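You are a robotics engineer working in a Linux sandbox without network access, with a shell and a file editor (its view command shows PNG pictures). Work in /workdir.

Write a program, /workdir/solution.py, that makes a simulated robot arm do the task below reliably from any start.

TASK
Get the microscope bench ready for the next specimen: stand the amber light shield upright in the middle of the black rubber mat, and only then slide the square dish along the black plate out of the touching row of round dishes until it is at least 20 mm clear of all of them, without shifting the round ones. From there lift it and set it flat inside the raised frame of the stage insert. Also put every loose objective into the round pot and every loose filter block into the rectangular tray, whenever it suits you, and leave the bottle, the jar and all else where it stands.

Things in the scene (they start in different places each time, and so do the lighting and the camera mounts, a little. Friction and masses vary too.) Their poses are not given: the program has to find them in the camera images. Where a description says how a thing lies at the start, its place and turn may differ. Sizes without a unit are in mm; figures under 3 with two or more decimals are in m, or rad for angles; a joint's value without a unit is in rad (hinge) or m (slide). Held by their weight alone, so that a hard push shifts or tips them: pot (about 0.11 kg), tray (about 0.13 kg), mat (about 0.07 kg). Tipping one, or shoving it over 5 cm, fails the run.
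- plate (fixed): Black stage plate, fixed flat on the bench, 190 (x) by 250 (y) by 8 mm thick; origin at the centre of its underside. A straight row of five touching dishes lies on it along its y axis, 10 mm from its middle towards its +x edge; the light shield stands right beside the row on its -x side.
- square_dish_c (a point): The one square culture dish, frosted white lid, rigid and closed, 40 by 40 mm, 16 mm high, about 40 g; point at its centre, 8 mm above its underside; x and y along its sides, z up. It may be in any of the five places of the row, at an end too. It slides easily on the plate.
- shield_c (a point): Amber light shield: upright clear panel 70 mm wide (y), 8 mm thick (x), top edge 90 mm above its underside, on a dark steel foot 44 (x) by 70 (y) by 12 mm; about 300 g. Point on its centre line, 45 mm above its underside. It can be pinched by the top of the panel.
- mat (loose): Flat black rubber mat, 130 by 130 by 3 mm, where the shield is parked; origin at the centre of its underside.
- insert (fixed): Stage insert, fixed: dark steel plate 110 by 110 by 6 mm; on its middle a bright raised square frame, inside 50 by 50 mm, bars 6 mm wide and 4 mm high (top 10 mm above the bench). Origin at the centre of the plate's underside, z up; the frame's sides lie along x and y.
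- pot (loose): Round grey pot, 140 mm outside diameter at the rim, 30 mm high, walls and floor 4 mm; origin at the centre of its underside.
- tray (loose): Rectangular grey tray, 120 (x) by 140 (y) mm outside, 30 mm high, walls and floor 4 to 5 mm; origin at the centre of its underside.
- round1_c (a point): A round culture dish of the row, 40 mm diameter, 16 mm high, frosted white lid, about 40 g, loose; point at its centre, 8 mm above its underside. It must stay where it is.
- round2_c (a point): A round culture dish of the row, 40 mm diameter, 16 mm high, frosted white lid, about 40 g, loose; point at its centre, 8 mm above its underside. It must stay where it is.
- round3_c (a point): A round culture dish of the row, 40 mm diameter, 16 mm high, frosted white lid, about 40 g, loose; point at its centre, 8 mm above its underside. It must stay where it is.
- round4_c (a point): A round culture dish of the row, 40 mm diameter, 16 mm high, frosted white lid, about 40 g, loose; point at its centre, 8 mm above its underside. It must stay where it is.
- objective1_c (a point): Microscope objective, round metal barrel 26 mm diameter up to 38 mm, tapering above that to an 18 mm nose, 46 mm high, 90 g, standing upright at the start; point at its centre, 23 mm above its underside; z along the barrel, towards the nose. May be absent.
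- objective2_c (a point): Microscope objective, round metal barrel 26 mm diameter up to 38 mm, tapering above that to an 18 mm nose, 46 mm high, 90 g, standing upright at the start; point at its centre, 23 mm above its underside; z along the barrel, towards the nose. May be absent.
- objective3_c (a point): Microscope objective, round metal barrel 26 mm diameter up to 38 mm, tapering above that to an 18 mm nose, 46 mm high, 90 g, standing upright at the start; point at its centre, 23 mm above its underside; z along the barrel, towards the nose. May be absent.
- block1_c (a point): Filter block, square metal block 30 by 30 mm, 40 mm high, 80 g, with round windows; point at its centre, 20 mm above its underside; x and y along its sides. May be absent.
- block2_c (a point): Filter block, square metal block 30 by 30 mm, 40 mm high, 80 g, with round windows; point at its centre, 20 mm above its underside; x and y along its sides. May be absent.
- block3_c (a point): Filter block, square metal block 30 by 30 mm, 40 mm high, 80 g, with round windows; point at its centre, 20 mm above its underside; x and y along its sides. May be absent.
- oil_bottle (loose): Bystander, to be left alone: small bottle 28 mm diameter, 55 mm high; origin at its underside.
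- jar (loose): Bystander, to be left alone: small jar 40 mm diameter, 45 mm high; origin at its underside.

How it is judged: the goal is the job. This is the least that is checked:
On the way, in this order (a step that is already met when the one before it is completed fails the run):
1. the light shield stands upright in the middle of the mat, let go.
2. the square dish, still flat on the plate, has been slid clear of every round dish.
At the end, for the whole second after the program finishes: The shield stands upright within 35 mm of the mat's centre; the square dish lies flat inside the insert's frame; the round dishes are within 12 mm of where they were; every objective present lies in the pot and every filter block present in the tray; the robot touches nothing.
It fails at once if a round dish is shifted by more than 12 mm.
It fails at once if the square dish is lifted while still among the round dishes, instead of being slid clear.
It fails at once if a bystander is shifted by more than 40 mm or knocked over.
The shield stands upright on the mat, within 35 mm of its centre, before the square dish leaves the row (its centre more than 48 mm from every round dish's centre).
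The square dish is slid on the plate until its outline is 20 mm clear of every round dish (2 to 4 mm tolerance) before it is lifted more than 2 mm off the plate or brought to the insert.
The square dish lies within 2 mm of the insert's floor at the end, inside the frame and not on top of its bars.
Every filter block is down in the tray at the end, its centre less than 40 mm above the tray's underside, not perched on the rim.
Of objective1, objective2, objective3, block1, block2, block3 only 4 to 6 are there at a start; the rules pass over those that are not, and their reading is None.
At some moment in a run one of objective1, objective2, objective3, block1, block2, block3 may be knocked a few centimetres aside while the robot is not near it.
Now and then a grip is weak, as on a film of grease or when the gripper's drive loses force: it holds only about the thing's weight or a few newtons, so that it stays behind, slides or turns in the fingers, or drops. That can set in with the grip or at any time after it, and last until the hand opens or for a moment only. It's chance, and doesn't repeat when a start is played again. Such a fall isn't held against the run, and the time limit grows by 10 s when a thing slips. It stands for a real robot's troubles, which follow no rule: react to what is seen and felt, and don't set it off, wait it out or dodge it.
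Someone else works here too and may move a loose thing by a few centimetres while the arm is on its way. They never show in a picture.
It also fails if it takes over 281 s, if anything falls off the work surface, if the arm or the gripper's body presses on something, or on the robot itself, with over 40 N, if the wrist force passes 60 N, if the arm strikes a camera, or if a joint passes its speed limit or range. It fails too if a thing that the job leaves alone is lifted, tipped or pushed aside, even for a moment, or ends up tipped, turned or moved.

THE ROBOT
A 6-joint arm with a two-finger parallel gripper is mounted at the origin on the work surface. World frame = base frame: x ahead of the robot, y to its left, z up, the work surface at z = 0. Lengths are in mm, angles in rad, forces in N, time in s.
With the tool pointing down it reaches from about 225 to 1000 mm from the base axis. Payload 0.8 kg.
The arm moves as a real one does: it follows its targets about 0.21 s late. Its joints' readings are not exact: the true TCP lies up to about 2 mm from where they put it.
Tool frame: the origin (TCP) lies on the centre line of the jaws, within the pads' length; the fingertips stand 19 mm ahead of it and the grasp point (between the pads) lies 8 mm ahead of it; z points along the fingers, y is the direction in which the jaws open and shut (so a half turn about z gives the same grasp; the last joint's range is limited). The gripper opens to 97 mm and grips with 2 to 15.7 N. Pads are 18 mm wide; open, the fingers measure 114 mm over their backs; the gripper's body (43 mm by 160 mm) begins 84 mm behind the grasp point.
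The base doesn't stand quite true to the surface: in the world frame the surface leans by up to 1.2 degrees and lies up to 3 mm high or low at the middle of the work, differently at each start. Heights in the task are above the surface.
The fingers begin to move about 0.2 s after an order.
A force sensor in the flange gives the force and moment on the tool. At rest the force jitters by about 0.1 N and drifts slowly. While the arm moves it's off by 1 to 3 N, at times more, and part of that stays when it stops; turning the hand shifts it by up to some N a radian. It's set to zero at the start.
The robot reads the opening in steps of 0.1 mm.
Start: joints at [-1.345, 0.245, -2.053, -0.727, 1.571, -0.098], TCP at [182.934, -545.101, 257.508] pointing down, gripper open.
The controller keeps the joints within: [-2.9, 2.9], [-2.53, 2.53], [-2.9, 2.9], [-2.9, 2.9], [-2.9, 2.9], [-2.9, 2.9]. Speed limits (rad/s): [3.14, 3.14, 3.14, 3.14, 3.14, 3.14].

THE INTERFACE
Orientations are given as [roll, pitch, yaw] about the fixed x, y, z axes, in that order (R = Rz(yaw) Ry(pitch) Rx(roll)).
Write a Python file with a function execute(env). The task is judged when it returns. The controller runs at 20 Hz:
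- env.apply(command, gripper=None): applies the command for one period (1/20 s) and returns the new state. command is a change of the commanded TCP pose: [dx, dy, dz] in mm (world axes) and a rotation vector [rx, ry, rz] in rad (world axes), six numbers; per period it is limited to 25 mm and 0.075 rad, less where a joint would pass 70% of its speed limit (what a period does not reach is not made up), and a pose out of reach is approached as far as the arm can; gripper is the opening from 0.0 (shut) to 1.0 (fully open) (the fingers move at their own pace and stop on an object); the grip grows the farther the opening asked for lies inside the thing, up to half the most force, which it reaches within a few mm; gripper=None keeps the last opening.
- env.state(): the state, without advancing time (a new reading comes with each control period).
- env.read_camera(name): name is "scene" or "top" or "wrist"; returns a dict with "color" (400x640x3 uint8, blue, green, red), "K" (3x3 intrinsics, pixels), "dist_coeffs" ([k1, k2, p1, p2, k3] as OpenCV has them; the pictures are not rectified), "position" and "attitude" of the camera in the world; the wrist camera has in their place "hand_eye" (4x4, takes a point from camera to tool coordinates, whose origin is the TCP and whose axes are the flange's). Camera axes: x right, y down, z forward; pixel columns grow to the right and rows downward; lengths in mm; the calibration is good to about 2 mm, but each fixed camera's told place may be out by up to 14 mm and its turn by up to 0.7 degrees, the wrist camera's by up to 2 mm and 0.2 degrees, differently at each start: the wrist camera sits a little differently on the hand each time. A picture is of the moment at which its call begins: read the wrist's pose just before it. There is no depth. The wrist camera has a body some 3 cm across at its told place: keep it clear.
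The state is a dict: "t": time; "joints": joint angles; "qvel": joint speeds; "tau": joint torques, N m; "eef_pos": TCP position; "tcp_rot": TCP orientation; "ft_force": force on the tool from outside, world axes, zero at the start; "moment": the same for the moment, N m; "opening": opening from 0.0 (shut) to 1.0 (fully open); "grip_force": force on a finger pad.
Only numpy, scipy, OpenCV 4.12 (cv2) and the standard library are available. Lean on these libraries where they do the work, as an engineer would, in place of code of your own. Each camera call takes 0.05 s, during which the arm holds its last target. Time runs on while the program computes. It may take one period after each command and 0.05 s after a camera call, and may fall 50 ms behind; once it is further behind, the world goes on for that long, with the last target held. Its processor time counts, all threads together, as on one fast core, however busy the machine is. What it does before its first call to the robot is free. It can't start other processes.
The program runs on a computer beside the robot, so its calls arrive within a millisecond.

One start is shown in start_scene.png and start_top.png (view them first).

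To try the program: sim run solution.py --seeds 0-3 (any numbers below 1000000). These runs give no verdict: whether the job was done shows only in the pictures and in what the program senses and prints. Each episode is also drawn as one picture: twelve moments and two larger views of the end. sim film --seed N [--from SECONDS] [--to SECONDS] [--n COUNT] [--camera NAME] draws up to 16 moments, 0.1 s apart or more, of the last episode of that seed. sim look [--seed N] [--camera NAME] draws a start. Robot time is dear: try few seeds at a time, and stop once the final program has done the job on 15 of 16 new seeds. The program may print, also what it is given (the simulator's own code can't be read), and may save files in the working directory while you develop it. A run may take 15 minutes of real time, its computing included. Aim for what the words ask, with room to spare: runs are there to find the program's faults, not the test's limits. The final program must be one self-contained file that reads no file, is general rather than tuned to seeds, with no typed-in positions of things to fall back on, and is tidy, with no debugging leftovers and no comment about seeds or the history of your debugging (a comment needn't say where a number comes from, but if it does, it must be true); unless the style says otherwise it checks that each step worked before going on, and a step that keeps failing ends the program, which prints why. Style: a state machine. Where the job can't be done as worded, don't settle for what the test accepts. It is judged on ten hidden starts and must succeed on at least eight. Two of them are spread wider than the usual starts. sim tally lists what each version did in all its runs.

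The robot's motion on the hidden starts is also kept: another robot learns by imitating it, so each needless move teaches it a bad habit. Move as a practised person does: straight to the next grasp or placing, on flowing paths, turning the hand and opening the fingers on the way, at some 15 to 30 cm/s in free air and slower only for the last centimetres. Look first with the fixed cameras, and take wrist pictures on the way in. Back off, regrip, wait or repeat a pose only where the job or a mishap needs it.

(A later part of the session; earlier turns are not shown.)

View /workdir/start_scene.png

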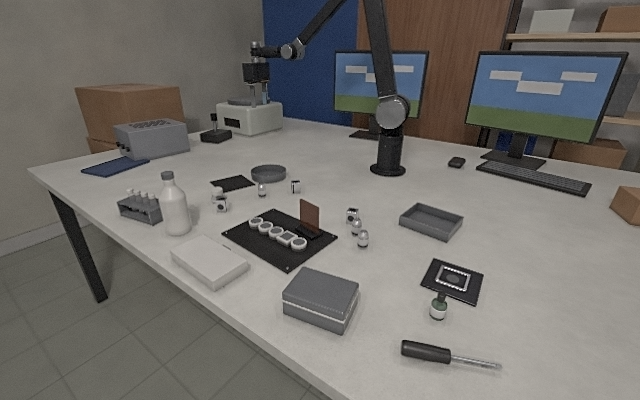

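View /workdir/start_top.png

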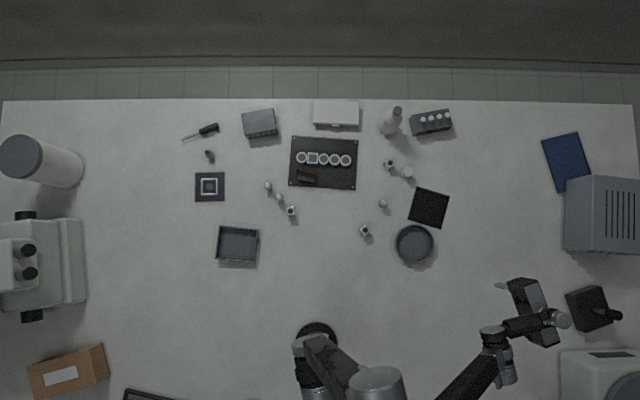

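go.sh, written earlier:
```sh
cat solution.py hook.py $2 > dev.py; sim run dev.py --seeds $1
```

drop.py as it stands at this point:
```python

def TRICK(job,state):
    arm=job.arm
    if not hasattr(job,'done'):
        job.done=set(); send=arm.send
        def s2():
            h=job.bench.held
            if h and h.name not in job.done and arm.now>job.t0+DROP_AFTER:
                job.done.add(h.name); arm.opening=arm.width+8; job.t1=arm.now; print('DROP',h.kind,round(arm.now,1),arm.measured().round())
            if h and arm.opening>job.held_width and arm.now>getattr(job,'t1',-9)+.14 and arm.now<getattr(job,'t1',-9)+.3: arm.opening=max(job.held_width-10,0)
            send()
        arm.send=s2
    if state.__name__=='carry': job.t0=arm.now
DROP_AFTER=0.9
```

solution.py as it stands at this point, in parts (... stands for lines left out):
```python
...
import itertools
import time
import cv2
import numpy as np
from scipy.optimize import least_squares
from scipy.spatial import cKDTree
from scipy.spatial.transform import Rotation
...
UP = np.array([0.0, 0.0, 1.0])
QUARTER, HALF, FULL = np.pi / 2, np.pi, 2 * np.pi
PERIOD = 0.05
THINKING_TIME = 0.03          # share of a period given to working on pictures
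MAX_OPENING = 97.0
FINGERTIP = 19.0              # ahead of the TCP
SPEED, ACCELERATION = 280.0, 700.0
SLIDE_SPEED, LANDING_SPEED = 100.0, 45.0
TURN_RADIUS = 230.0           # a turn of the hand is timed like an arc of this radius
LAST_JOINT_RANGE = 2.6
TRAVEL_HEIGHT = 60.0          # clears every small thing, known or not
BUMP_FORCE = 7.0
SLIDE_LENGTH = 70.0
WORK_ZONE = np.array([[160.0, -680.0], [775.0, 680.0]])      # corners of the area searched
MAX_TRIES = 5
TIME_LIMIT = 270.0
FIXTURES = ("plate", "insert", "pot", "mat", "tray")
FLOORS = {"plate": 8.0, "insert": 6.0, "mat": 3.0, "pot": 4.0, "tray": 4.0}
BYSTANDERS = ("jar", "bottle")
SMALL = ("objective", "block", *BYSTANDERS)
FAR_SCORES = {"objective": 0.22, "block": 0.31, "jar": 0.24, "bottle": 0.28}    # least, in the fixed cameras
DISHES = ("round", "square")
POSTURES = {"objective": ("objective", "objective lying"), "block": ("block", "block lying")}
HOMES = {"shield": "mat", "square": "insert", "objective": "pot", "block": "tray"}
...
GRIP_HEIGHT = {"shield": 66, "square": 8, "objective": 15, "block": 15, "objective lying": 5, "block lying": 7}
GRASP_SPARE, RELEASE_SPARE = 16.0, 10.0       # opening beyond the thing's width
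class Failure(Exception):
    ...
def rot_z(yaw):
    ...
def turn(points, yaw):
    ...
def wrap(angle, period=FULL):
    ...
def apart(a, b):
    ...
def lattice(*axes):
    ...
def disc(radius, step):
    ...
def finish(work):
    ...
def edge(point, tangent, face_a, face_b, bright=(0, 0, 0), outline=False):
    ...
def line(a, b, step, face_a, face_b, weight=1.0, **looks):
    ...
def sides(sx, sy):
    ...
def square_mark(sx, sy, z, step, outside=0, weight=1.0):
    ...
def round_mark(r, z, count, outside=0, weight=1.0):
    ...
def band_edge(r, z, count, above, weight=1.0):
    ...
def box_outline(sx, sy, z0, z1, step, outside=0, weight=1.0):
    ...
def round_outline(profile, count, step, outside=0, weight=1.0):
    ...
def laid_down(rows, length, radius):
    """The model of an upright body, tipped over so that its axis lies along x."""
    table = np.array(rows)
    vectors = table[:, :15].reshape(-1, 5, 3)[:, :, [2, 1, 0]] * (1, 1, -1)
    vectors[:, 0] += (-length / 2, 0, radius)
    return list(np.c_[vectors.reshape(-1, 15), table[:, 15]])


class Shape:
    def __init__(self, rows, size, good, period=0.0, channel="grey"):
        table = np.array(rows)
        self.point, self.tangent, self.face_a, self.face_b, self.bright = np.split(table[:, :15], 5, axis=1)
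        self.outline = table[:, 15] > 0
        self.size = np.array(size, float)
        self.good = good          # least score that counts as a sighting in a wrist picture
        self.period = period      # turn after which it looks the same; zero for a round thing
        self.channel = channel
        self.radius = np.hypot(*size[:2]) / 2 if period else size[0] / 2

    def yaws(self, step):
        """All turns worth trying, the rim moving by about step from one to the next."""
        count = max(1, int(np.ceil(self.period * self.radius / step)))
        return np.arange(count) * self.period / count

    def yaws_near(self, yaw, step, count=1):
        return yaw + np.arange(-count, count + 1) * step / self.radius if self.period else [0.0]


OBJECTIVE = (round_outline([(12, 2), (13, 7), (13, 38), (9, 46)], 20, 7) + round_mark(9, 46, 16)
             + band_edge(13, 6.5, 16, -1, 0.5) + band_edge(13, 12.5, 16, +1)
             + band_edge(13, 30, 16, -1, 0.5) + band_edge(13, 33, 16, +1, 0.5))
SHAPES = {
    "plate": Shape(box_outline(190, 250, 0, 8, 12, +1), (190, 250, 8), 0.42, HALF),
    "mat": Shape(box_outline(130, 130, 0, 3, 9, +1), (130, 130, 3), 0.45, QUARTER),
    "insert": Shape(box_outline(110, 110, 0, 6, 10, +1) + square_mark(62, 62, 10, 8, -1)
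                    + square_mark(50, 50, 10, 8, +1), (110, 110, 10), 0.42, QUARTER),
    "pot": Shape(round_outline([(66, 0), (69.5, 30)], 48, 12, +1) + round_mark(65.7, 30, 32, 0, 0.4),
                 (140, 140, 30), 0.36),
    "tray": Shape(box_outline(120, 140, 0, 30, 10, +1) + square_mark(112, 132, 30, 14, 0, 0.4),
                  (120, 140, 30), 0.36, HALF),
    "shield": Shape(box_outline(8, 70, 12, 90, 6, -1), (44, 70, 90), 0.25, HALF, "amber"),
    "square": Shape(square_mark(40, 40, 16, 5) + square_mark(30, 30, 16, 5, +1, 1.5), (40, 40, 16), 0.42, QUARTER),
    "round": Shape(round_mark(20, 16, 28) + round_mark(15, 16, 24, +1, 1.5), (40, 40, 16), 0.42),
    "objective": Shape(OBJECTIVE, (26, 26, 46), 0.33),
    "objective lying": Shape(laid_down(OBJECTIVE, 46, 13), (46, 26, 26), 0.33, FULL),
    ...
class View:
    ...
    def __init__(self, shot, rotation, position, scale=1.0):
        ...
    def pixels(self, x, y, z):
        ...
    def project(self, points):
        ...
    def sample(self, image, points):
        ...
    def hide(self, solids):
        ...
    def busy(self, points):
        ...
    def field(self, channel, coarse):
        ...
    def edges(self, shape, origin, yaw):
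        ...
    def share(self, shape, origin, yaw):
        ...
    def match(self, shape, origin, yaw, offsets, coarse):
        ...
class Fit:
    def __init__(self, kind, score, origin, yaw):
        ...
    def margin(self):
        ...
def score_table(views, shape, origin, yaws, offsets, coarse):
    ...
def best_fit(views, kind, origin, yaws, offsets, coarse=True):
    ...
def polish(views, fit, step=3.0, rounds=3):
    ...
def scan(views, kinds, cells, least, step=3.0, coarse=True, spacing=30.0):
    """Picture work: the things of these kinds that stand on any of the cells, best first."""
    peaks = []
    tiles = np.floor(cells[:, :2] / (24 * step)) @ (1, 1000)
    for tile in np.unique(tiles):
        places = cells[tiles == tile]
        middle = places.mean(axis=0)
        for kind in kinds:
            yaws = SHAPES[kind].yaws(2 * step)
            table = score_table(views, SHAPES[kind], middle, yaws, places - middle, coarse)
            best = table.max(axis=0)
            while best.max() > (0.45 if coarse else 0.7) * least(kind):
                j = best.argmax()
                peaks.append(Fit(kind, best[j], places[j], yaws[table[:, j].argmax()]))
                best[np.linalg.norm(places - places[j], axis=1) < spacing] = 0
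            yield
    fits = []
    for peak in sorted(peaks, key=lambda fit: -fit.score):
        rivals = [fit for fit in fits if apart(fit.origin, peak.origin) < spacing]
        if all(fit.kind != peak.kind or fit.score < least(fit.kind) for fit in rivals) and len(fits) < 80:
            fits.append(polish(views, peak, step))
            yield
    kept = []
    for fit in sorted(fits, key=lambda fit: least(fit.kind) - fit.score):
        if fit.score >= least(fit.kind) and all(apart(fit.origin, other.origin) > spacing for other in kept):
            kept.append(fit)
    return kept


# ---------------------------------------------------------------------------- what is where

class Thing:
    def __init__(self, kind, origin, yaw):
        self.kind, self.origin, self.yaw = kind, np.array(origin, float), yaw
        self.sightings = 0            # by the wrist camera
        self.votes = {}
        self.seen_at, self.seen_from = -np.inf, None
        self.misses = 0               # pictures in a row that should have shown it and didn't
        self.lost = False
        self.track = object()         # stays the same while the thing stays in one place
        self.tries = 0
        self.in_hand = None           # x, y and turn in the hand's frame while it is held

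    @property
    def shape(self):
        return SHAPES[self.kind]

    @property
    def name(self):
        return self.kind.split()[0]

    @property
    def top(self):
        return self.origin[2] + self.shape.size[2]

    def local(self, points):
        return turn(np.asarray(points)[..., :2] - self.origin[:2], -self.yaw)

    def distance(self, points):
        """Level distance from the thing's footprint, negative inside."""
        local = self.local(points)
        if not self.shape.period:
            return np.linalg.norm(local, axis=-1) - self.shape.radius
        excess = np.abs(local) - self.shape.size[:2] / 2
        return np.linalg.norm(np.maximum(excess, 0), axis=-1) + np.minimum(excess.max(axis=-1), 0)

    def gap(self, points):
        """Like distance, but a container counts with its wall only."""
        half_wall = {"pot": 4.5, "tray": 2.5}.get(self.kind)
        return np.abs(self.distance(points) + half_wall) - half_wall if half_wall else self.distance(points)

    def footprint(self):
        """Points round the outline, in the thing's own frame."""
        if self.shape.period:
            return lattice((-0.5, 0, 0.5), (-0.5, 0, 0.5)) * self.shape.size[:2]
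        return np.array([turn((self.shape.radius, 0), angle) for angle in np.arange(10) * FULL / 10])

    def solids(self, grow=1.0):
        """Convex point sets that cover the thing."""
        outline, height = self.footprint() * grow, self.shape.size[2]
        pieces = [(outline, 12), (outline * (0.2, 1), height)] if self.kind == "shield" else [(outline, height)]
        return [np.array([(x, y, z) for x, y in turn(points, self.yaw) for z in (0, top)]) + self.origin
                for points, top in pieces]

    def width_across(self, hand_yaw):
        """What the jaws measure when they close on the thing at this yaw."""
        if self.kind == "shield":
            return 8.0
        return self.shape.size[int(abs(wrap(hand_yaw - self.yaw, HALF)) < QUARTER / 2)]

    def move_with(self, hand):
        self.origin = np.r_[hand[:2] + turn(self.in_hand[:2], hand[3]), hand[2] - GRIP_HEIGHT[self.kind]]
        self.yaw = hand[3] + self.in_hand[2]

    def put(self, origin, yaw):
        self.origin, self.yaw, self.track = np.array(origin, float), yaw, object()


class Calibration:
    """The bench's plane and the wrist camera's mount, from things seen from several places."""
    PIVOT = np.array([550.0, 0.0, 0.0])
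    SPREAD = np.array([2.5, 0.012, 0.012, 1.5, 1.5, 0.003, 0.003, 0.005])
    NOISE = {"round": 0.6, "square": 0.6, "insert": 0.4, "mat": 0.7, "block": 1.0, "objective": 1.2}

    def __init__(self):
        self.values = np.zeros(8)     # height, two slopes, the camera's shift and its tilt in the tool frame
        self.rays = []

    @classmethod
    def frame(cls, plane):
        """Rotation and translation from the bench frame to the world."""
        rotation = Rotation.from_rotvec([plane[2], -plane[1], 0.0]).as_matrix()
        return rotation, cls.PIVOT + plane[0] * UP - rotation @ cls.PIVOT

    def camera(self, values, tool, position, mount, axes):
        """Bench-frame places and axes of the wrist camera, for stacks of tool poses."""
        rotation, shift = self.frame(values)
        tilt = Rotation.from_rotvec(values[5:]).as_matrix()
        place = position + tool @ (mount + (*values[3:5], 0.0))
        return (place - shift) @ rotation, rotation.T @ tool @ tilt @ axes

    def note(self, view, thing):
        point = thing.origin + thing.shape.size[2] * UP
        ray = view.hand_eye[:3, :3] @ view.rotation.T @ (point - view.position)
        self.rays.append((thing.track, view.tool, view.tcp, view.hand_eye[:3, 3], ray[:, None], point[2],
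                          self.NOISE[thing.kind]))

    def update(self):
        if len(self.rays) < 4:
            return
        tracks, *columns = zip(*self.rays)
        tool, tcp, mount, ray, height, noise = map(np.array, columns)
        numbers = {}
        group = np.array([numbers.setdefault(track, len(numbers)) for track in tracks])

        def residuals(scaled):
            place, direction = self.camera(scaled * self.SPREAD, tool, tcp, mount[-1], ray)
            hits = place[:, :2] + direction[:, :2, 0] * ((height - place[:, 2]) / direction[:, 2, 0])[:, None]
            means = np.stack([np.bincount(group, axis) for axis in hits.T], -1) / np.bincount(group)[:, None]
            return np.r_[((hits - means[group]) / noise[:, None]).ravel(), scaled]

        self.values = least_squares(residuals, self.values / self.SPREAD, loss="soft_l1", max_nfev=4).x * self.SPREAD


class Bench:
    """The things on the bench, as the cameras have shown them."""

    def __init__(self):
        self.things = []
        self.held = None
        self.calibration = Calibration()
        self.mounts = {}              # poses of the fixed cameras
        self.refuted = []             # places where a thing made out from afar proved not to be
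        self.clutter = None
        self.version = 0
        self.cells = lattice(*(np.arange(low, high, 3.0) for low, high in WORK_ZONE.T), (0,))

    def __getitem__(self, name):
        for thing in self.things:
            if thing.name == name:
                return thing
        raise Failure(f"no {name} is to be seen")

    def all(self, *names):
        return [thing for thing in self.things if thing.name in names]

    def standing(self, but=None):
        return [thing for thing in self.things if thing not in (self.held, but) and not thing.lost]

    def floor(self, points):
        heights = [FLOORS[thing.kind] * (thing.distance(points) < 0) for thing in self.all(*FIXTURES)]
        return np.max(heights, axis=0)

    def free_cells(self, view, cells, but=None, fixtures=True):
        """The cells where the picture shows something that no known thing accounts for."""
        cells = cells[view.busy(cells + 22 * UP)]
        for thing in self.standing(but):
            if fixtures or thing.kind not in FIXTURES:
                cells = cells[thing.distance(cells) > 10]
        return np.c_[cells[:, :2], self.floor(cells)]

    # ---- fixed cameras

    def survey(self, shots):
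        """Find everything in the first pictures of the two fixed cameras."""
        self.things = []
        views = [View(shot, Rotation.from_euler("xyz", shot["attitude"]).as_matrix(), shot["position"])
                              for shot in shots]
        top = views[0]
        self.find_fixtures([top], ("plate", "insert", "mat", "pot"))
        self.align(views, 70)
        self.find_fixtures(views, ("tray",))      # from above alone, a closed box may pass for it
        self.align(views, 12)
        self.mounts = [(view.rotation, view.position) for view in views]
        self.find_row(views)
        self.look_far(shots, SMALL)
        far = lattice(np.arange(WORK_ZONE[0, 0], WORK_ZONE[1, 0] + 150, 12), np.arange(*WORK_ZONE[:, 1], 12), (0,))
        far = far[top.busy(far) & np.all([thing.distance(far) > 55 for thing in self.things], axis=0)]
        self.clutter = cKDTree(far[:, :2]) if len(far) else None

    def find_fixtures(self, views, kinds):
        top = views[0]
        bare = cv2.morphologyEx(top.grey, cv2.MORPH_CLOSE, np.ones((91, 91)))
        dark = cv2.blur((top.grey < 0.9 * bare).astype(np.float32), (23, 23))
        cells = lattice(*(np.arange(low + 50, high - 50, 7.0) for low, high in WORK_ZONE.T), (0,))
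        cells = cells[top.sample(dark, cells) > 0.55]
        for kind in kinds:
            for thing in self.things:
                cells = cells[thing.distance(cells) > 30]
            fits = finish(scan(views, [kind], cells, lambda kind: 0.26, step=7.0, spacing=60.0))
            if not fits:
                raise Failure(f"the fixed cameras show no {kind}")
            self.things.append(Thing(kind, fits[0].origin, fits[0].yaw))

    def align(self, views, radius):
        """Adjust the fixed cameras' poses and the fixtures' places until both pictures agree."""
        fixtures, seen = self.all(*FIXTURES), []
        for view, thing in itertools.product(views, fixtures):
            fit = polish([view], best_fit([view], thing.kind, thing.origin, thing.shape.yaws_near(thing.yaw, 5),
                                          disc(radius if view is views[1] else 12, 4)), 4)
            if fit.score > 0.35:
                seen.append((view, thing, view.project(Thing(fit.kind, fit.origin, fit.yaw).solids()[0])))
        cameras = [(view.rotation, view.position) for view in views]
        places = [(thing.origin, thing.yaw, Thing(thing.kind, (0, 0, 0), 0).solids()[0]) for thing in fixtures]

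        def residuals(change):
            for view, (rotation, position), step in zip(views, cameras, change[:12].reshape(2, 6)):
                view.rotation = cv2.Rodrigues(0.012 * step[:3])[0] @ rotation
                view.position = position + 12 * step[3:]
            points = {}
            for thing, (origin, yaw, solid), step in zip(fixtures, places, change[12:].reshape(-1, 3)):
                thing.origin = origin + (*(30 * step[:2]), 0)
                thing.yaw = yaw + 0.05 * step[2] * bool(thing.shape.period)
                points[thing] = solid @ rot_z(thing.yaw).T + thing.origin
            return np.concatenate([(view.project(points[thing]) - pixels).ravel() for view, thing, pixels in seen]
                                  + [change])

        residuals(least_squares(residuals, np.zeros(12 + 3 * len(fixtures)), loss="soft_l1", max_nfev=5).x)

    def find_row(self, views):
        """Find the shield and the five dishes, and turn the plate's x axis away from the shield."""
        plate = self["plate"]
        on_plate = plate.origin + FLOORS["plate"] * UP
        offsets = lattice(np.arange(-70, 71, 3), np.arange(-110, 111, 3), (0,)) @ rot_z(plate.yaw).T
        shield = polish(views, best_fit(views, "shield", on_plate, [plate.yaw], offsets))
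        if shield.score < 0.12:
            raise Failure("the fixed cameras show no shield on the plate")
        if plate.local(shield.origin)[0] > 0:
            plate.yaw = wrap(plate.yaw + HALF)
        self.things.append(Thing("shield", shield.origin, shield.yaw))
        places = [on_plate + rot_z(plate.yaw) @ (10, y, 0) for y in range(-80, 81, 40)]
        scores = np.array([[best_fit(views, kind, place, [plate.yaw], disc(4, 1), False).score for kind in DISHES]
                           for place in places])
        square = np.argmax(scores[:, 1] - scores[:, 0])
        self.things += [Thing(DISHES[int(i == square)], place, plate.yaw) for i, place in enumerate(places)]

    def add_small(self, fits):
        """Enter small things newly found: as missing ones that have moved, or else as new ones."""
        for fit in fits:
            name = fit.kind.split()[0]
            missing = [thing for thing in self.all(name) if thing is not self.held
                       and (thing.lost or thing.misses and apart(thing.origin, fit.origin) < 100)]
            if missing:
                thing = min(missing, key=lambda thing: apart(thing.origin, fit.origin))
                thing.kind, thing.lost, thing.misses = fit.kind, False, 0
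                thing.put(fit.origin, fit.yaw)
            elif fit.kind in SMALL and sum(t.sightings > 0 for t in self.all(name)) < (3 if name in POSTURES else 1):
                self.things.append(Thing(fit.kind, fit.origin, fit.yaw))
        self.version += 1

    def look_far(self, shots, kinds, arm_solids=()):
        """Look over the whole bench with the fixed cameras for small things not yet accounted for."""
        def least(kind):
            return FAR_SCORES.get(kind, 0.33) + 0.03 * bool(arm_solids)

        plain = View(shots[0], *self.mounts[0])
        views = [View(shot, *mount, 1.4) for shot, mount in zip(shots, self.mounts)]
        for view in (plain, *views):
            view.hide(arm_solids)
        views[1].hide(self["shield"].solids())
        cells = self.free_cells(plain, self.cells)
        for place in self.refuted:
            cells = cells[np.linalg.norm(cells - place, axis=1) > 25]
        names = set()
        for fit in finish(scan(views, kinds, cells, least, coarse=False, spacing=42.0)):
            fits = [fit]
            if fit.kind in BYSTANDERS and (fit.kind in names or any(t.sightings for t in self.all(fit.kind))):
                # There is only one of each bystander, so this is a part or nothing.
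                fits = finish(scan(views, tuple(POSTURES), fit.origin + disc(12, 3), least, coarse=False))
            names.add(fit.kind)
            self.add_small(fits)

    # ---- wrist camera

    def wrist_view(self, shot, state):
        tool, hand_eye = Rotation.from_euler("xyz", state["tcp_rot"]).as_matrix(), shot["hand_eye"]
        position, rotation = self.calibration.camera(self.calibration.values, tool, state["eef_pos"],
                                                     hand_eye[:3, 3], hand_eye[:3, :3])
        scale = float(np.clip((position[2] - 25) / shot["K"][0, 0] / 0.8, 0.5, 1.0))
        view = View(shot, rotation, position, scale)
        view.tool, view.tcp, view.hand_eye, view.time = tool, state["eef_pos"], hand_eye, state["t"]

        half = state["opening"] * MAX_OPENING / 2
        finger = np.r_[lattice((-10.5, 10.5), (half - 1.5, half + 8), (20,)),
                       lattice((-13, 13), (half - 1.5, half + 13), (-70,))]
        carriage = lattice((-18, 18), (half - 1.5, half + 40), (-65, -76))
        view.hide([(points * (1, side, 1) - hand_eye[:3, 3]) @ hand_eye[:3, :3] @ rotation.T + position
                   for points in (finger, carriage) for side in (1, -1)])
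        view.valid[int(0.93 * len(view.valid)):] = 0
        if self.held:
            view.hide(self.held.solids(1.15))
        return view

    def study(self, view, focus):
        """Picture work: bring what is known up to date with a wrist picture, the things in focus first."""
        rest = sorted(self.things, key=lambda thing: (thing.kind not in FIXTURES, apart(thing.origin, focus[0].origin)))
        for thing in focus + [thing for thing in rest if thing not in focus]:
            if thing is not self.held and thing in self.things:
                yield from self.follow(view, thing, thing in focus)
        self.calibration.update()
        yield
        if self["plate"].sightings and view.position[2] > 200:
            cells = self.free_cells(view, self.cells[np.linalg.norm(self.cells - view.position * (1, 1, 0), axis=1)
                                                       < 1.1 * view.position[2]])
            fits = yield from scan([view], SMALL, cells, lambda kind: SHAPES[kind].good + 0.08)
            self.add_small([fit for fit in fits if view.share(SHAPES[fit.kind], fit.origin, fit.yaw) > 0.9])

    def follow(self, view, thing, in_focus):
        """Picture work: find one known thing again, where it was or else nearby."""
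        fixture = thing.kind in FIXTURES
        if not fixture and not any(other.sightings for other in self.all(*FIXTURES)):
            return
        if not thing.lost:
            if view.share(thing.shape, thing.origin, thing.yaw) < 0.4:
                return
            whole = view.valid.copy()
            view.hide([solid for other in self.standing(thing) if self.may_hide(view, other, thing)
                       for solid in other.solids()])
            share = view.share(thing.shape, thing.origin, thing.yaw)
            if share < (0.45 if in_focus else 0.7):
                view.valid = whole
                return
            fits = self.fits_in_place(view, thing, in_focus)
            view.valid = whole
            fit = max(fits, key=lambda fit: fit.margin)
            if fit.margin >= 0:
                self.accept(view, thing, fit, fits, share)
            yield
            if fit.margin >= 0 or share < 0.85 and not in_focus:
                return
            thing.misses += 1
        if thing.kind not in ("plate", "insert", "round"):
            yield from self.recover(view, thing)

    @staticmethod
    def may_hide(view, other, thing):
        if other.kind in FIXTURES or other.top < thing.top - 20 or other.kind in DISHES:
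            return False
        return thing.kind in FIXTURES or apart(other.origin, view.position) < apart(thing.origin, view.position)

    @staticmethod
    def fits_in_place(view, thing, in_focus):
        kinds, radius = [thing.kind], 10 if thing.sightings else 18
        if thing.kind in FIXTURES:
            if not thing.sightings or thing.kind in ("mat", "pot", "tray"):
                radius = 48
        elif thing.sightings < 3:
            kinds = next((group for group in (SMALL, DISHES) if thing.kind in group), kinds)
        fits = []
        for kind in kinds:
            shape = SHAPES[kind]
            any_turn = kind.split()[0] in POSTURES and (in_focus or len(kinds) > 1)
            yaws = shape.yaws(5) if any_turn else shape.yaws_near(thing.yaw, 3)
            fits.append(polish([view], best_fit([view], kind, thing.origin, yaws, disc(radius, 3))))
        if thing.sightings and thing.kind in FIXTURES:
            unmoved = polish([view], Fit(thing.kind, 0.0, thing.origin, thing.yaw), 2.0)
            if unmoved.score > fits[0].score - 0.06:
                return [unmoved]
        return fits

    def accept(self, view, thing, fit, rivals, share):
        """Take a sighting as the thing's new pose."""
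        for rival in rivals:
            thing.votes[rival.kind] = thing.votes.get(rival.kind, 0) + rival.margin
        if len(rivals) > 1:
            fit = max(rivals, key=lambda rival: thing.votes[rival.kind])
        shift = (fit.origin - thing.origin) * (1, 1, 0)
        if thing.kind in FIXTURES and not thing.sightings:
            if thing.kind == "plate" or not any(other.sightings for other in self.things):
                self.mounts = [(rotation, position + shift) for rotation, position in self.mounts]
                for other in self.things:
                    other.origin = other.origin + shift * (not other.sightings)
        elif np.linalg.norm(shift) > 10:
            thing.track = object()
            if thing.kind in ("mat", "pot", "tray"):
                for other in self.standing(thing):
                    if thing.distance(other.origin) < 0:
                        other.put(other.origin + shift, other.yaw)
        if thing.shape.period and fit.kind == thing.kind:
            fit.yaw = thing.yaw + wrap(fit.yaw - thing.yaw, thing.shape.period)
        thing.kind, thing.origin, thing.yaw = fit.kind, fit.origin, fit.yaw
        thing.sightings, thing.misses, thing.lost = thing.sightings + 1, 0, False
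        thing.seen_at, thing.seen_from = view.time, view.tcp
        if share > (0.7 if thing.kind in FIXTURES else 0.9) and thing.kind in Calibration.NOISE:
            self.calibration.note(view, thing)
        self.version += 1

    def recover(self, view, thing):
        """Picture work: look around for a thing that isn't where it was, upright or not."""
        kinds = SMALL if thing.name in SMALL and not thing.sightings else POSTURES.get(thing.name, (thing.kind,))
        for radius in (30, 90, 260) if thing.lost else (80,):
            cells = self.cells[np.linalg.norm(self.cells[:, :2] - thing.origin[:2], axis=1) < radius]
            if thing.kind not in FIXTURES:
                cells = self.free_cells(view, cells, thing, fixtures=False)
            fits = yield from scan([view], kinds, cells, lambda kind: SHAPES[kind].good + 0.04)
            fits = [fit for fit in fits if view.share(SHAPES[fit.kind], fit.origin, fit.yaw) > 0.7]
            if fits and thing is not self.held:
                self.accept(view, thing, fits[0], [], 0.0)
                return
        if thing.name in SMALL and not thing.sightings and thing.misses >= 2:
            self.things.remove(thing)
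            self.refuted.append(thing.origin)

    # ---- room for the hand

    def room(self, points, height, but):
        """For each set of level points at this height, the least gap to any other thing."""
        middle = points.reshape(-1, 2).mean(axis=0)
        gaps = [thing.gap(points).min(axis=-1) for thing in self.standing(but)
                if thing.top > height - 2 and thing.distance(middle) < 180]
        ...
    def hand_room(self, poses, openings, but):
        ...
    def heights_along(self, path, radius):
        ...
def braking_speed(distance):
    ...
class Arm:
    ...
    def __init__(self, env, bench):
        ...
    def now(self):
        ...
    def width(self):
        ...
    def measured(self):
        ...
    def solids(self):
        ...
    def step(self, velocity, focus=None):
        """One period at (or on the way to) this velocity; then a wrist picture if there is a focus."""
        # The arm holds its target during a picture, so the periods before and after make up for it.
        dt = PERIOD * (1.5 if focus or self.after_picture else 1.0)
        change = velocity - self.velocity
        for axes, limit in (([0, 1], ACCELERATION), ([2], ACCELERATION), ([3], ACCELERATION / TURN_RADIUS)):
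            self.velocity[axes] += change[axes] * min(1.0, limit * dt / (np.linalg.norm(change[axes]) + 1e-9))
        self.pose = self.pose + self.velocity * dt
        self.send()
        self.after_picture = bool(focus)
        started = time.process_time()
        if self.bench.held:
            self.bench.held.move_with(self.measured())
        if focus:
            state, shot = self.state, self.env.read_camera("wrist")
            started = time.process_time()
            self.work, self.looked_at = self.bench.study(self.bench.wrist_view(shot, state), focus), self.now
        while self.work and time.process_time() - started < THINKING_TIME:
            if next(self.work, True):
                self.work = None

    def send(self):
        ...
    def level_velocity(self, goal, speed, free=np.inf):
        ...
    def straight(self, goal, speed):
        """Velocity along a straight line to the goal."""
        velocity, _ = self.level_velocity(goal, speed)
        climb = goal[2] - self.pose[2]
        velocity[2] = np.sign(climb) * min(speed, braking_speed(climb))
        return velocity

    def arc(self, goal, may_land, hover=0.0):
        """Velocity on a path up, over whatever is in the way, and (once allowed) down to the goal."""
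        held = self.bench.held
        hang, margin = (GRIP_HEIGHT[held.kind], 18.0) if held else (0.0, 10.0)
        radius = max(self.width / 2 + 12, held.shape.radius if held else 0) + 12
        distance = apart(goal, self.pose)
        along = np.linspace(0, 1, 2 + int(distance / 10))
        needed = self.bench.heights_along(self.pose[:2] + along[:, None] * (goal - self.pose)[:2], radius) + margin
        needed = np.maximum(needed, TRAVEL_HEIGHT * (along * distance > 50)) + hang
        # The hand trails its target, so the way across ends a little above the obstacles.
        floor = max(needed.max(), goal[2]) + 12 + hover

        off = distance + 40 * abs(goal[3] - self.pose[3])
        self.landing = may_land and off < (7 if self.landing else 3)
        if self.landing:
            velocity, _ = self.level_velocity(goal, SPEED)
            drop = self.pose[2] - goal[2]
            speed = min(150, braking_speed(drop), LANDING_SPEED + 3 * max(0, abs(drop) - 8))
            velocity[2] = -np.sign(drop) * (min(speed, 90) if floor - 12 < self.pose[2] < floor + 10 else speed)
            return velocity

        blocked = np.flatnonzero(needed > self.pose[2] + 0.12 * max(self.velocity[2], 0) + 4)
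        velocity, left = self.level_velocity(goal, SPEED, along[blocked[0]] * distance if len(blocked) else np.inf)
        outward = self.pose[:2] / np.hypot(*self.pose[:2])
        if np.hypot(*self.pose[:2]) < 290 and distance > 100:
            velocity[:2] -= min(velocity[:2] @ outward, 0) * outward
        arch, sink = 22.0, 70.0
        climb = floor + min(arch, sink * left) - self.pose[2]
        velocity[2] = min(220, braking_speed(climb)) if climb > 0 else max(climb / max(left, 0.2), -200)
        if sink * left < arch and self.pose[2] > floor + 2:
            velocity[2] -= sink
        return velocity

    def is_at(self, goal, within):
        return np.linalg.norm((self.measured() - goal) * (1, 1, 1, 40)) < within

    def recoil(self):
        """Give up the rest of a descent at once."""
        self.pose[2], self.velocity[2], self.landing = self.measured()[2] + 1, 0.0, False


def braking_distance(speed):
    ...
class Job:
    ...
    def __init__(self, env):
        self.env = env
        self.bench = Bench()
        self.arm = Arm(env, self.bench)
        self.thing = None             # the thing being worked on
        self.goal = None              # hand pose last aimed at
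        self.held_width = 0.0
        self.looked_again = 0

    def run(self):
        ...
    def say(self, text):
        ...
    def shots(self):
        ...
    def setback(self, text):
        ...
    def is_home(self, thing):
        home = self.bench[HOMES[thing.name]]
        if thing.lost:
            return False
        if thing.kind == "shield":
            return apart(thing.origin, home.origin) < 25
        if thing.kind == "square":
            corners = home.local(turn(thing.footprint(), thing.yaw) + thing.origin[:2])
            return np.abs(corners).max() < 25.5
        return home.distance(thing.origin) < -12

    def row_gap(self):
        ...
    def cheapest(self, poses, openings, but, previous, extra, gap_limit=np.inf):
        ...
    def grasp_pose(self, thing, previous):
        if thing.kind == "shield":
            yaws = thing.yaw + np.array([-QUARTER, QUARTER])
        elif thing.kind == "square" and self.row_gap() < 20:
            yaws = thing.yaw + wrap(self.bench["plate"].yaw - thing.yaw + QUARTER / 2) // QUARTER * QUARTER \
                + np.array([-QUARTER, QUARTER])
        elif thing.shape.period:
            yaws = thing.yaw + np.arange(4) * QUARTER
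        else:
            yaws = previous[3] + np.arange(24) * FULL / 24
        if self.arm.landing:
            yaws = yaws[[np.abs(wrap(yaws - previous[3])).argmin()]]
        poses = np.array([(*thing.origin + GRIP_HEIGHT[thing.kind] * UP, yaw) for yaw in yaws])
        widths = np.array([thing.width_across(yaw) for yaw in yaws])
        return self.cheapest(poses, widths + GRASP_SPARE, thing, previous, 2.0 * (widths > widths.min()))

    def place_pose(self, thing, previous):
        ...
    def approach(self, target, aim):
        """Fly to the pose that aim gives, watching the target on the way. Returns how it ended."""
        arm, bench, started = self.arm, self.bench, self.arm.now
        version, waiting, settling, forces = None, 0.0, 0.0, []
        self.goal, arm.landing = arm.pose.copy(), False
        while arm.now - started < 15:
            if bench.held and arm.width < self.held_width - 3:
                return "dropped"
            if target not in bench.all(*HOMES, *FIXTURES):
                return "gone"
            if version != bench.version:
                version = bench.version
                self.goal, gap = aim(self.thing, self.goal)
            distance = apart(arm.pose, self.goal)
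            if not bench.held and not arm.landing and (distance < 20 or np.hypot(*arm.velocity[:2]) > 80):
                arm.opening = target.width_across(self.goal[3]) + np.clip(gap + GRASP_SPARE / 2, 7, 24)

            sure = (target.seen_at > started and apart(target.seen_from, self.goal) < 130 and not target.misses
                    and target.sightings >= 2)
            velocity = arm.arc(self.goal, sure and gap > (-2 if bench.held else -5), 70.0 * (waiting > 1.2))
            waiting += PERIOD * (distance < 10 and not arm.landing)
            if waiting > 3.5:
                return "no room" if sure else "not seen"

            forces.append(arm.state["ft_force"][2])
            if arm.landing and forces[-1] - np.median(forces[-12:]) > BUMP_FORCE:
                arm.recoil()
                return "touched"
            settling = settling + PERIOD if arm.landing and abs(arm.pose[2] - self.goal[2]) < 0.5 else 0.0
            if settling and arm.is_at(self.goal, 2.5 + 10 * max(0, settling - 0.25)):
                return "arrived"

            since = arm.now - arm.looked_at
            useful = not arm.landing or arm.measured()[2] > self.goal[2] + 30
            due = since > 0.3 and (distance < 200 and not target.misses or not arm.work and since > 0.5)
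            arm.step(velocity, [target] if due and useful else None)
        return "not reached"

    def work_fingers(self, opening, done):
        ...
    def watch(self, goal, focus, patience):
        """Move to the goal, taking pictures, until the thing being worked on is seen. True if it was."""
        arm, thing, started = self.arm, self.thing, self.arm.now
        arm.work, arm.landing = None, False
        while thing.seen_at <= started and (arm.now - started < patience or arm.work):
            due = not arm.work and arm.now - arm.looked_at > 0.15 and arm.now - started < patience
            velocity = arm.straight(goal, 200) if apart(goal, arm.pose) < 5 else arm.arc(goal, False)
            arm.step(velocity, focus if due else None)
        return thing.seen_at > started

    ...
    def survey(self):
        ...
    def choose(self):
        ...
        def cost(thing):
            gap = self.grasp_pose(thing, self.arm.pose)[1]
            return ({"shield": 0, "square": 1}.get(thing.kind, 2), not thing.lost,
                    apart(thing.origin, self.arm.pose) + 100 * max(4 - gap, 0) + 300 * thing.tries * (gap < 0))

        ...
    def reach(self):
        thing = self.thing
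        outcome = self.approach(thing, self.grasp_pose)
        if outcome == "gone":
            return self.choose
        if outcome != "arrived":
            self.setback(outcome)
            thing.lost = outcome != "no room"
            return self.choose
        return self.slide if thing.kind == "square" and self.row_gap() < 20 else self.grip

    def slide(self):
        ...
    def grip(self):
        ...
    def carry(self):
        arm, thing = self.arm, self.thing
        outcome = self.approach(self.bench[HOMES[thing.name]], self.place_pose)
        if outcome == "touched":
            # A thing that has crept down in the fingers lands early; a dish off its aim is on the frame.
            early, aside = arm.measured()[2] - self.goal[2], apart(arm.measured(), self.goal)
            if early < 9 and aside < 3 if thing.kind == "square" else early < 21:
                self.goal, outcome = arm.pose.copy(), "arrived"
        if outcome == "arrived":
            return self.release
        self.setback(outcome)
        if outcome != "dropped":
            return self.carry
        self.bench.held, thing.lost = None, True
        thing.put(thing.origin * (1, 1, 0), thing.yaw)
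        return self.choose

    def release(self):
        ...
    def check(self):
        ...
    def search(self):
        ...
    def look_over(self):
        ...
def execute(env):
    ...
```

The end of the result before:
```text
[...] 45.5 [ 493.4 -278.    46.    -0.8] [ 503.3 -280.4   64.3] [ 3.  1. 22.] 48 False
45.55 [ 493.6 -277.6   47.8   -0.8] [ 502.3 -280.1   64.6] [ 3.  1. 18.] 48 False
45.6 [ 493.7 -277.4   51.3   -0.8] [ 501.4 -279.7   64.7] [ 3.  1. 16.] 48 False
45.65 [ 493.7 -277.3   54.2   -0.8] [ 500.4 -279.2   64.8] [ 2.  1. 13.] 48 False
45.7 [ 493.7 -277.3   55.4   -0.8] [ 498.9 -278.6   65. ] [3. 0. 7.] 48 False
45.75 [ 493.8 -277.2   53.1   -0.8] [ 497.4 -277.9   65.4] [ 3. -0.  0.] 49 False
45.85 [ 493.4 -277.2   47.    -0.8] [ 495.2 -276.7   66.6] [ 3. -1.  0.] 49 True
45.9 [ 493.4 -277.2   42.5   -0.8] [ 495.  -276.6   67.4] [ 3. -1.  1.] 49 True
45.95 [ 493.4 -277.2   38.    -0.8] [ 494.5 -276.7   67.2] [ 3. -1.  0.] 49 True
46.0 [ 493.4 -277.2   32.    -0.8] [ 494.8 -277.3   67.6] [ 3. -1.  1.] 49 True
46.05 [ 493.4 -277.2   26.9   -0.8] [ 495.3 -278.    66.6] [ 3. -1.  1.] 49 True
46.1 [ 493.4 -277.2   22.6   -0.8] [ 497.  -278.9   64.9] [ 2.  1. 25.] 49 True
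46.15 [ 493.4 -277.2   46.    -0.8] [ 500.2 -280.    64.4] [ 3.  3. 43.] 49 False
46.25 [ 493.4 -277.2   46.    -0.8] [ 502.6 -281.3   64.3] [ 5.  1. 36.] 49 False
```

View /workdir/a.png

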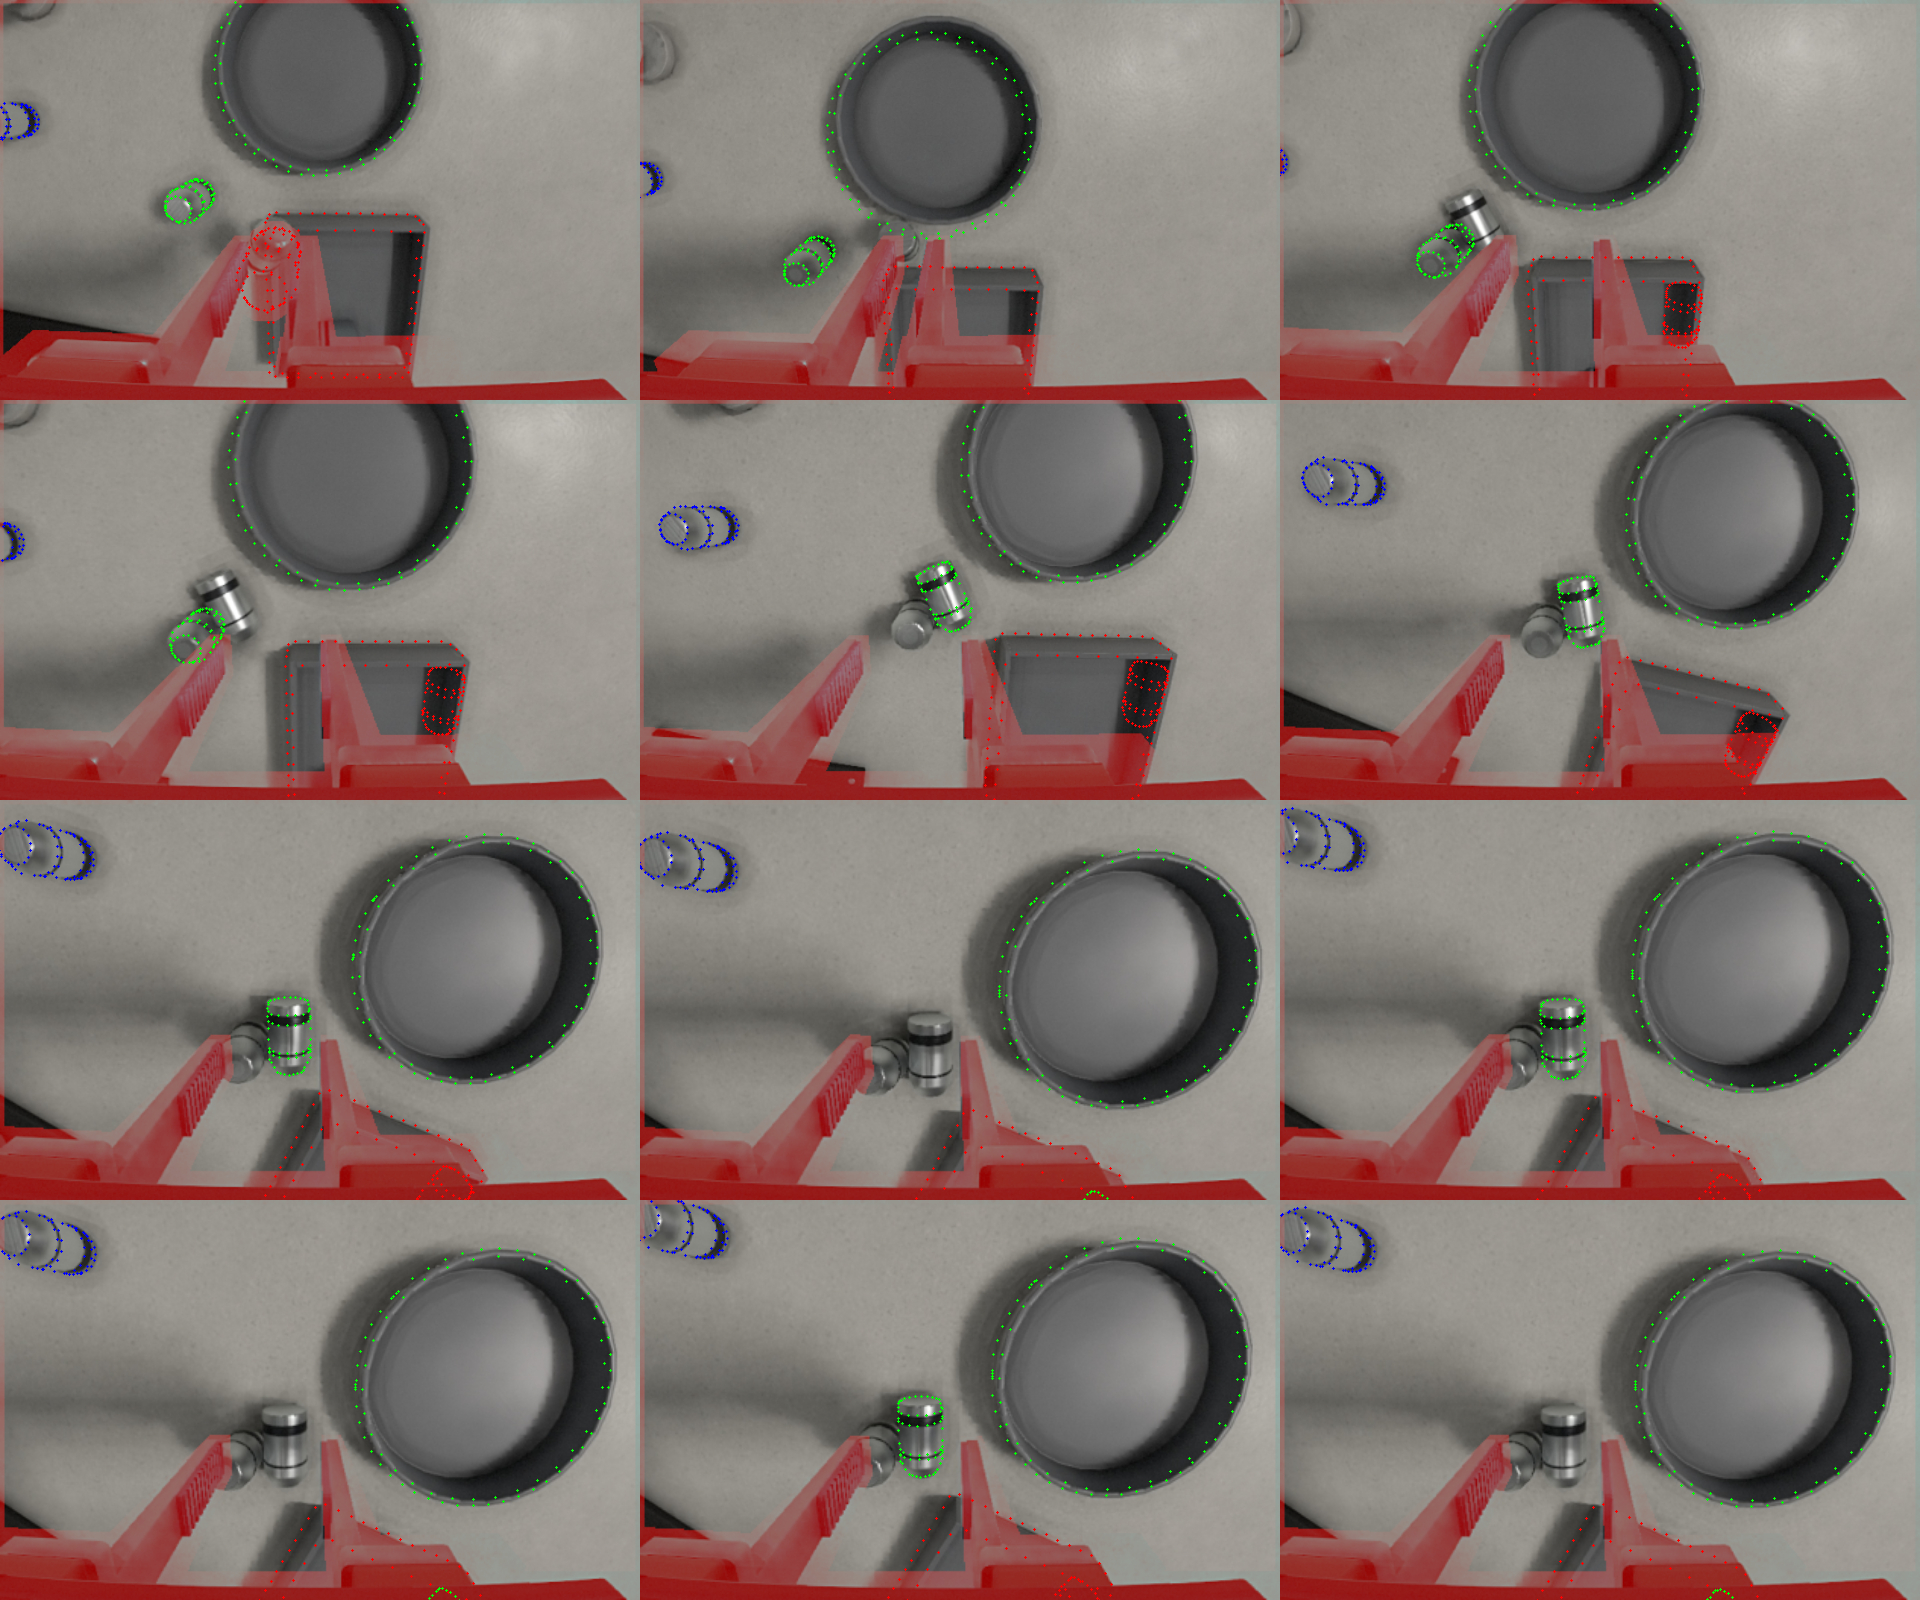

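```bash
cd /workdir; python3 - <<'E'
s=open('solution.py').read()
def rep(a,b):
    global s
    assert s.count(a)==1,a
    s=s.replace(a,b)
rep("(46, 26, 26), 0.33, FULL","(46, 26, 26), 0.36, FULL")
rep("        self.lost = False\n        self.track","        self.lost = False\n        self.settled = False          # seen again where it was expected, so neither rolling nor a stray match\n        self.track")
rep("        self.tries = 0\n","        self.tries = 0\n        self.bumps = []               # hand yaws at which the fingers hit something\n")
a=s.index('    def follow('); b=s.index('    @staticmethod\n    def may_hide')
s=s[:a]+'''    def follow(self, view, thing, in_focus):
        """Picture work: find one known thing again, where it was or else nearby."""
        if thing.kind not in FIXTURES and not any(other.sightings for other in self.all(*FIXTURES)):
            return
        share, fits, whole = view.share(thing.shape, thing.origin, thing.yaw), [], view.valid
        if share > 0.4:
            view.valid = whole.copy()
            view.hide([solid for other in self.standing(thing) if self.may_hide(view, other, thing)
                       for solid in other.solids()])
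            share = view.share(thing.shape, thing.origin, thing.yaw)
            if share > (0.45 if in_focus else 0.7):
                fits = self.fits_in_place(view, thing, in_focus)
            view.valid = whole
        if fits:
            fit = max(fits, key=lambda fit: fit.margin)
            # A thing that was seen before and is just where it was needs less proof.
            familiar = thing.settled and not thing.lost and apart(fit.origin, thing.origin) < 4
            if fit.margin >= -0.07 * familiar:
                self.accept(view, thing, fit, fits, share)
                yield
                return
            yield
        if thing.lost or fits and (in_focus or share > 0.85):
            thing.misses += 1
            if thing.kind not in ("plate", "insert", "round"):
                yield from self.recover(view, thing)

'''+s[b:]
rep("        thing.sightings, thing.misses, thing.lost = thing.sightings + 1, 0, False\n","        thing.sightings, thing.misses, thing.lost, thing.settled = thing.sightings + 1, 0, False, bool(rivals)\n")
rep('''            fits = [fit for fit in fits if view.share(SHAPES[fit.kind], fit.origin, fit.yaw) > 0.7]
''','''            fits = [fit for fit in fits if view.share(SHAPES[fit.kind], fit.origin, fit.yaw) > 0.7
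                    and (thing.kind in FIXTURES or not self.in_a_wall(fit))]
''')
rep('''    # ---- room for the hand
''','''    def in_a_wall(self, fit):
        thing = Thing(fit.kind, fit.origin, fit.yaw)
        outline = turn(0.75 * thing.footprint(), fit.yaw) + fit.origin[:2]
        return any(box.gap(outline).min() < 0 for box in self.all("pot", "tray"))

    # ---- room for the hand
''')
rep("thing.kind, thing.lost, thing.misses = fit.kind, False, 0","thing.kind, thing.lost, thing.settled, thing.misses = fit.kind, False, False, 0")
rep("        if self.bench.held:\n            self.bench.held.move_with","        if self.bench.held and self.state[\"grip_force\"] > 0.2:\n            self.bench.held.move_with")
rep("thing.put(thing.origin * (1, 1, 0), thing.yaw)","thing.put((*thing.origin[:2], self.bench.floor(thing.origin)), thing.yaw)")
rep("while thing.seen_at <= started and (arm.now","while not (thing.seen_at > started and thing.settled) and (arm.now")
rep("        return thing.seen_at > started\n","        return thing.seen_at > started and thing.settled\n")
rep("and target.sightings >= 2)","and target.settled and target.sightings >= 2)")
rep("        if thing.lost:\n            return False\n        if thing.kind == \"shield\"","        if thing.lost or not thing.settled:\n            return False\n        if thing.kind == \"shield\"")
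rep("def arc(self, goal, may_land, hover=0.0):","def arc(self, goal, may_land, hover=0.0, wary=False):")
rep("speed = min(150, braking_speed(drop),","speed = min(LANDING_SPEED if wary else 130, braking_speed(drop),")
rep("""            velocity = arm.arc(self.goal, sure and gap > (-2 if bench.held else -5), 70.0 * (waiting > 1.2))
""","""            velocity = arm.arc(self.goal, may_land=sure and gap > (-2 if bench.held else -5),
                               hover=70.0 * (waiting > 1.2), wary=gap < 2 or self.thing.tries > 0)
""")
rep('''                arm.recoil()
                return "touched"''','''                arm.recoil(1.0 if bench.held else 10.0)
                return "touched"''')
rep("def recoil(self):","def recoil(self, back):");rep("self.measured()[2] + 1, 0.0","self.measured()[2] + back, 0.0")
rep('''        return self.cheapest(poses, widths + GRASP_SPARE, thing, previous, 2.0 * (widths > widths.min()))
''','''        bumped = sum(np.abs(wrap(yaws - yaw, HALF)) < 0.6 for yaw in thing.bumps)
        return self.cheapest(poses, widths + GRASP_SPARE, thing, previous, 2.0 * (widths > widths.min()) + 8 * bumped)
''')
rep("100 * max(4 - gap, 0) + 300 * thing.tries * (gap < 0))","100 * max(4 - gap, 0)\n                    + 1000 * (len(thing.bumps) + thing.tries * (gap < 0)))")
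rep('''            thing.lost = outcome != "no room"
''','''            thing.lost = outcome not in ("no room", "touched")
            if outcome == "touched":
                thing.bumps.append(self.goal[3])
''')
rep('''        self.held_width = 0.0
''','''        self.held_width = 0.0
''')
open('solution.py','w').write(s)
E
sed -i 's/if h and h.name not in job.done/if h and h.name!="shield" and h.name not in job.done/; s/DROP_AFTER=0.9/DROP_AFTER=1.0/' drop.py; sed -i 's/arm.recoil()/arm.recoil(5)/' touch.py
rm -f r/*; sh go.sh 7-10 drop.py
```

```text
seed 7: ran (32.96 s, 1.76 s of it while the program computed)
  peaks (forces smoothed over 0.04 s; joint_speed as a share of its limit): {'wrist_N': 4.67, 'joint_speed': 0.38}; upsets: ['objective3 knocked at 31.2 s']
  printed:
       1.8 s  found block, bottle, block, block, objective, objective, jar, objective
       9.2 s  shield: placed (mat)
    DROP square 13.9 [500. 282. 103.  -2.]
      14.4 s  square: dropped
      19.4 s  square: no room
      23.4 s  square: no room
      27.5 s  square: no room
      31.5 s  square: no room
    stopped the square keeps failing (no room)
    cal [ 0.43  0.45  1.21  0.2   1.49 -0.08 -0.05 -0.18]
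    [('block', 48), ('bottle', 31), ('block', 50), ('block', 43), ('objective', 3), ('objective', 3), ('jar', 0), ('objective', 2)]
    rec 0
seed 8: ran (71.05 s, 2.15 s of it while the program computed)
  peaks (forces smoothed over 0.04 s; joint_speed as a share of its limit): {'wrist_N': 43.34, 'joint_speed': 0.56}; upsets: ['mat was moved 16 mm at 8.2 s', 'block2 knocked at 16.1 s']
  printed:
       2.1 s  found bottle, objective, block, block, objective, block, jar
      10.0 s  shield: placed (mat)
    DROP square 15.3 [443. 152. 103.  -1.]
      15.8 s  square: dropped
      20.4 s  square: placed (insert)
    DROP block 23.8 [450. 154. 107.  -1.]
      24.3 s  block: dropped
      31.6 s  block: placed (tray)
      39.5 s  block lying: placed (tray)
    DROP objective 43.1 [ 440. -338.  101.    2.]
      43.6 s  objective: dropped
      50.0 s  objective: placed (pot)
      57.1 s  objective: placed (pot)
      66.2 s  block: touched
      68.7 s  block: placed (tray)
      69.5 s  done
    cal [-1.23 -0.21 -0.12  0.55  1.63  0.04 -0.06 -0.37]
    [('bottle', 11), ('objective', 16), ('block lying', 54), ('block', 12), ('objective', 27), ('block', 35), ('jar', 10), ('objective', 32)]
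    rec 3
seed 9: ran (36.07 s, 1.82 s of it while the program computed)
  peaks (forces smoothed over 0.04 s; joint_speed as a share of its limit): {'wrist_N': 14.21, 'joint_speed': 0.41}; upsets: ['mat was moved 22 mm at 8.9 s']
  printed:
       1.9 s  found block, objective, block, objective, jar, block, bottle
      10.5 s  shield: placed (mat)
    DROP square 16.4 [424. 225. 106.  -1.]
      16.9 s  square: dropped
      22.5 s  square: no room
      26.6 s  square: no room
      30.6 s  square: no room
      34.6 s  square: no room
    stopped the square keeps failing (no room)
    cal [-1.62 -0.5  -0.1   0.48  0.08 -0.01 -0.35 -0.33]
    [('block', 8), ('objective', 52), ('block', 4), ('objective', 3), ('jar', 2), ('block', 35), ('bottle', 0)]
    rec 1
seed 10: ran (78.98 s, 2.58 s of it while the program computed)
  peaks (forces smoothed over 0.04 s; joint_speed as a share of its limit): {'wrist_N': 9.16, 'joint_speed': 0.49}; upsets: ['block1 knocked at 16.8 s']
  printed:
       2.2 s  found jar, bottle, block, objective, objective, block, block
      10.4 s  shield: placed (mat)
    DROP square 16.0 [450.  61. 103.  -2.]
      16.5 s  square: dropped
      19.8 s  square: dropped
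      25.2 s  square: placed (insert)
    DROP objective 28.8 [492. 112. 113.  -1.]
      29.3 s  objective: dropped
      39.6 s  objective lying: placed (pot)
    DROP block 43.1 [ 541. -417.  113.    1.]
      43.6 s  block: dropped
      50.4 s  objective lying: placed (pot)
      55.7 s  block: placed (tray)
      63.6 s  objective: placed (pot)
      72.0 s  block: placed (tray)
      76.2 s  objective lying: placed (pot)
      77.0 s  done
    cal [-1.26 -0.62  0.43  1.1   2.26 -0.09 -0.07 -0.26]
    [('jar', 35), ('bottle', 6), ('block', 22), ('objective lying', 49), ('objective', 34), ('block', 22), ('block lying', 29)]
    rec 2
seed 7 drawn, picture: /workdir/pics/film_47_7.png
seed 8 drawn, picture: /workdir/pics/film_47_8.png
seed 9 drawn, picture: /workdir/pics/film_47_9.png
seed 10 drawn, picture: /workdir/pics/film_47_10.png
4 run
```

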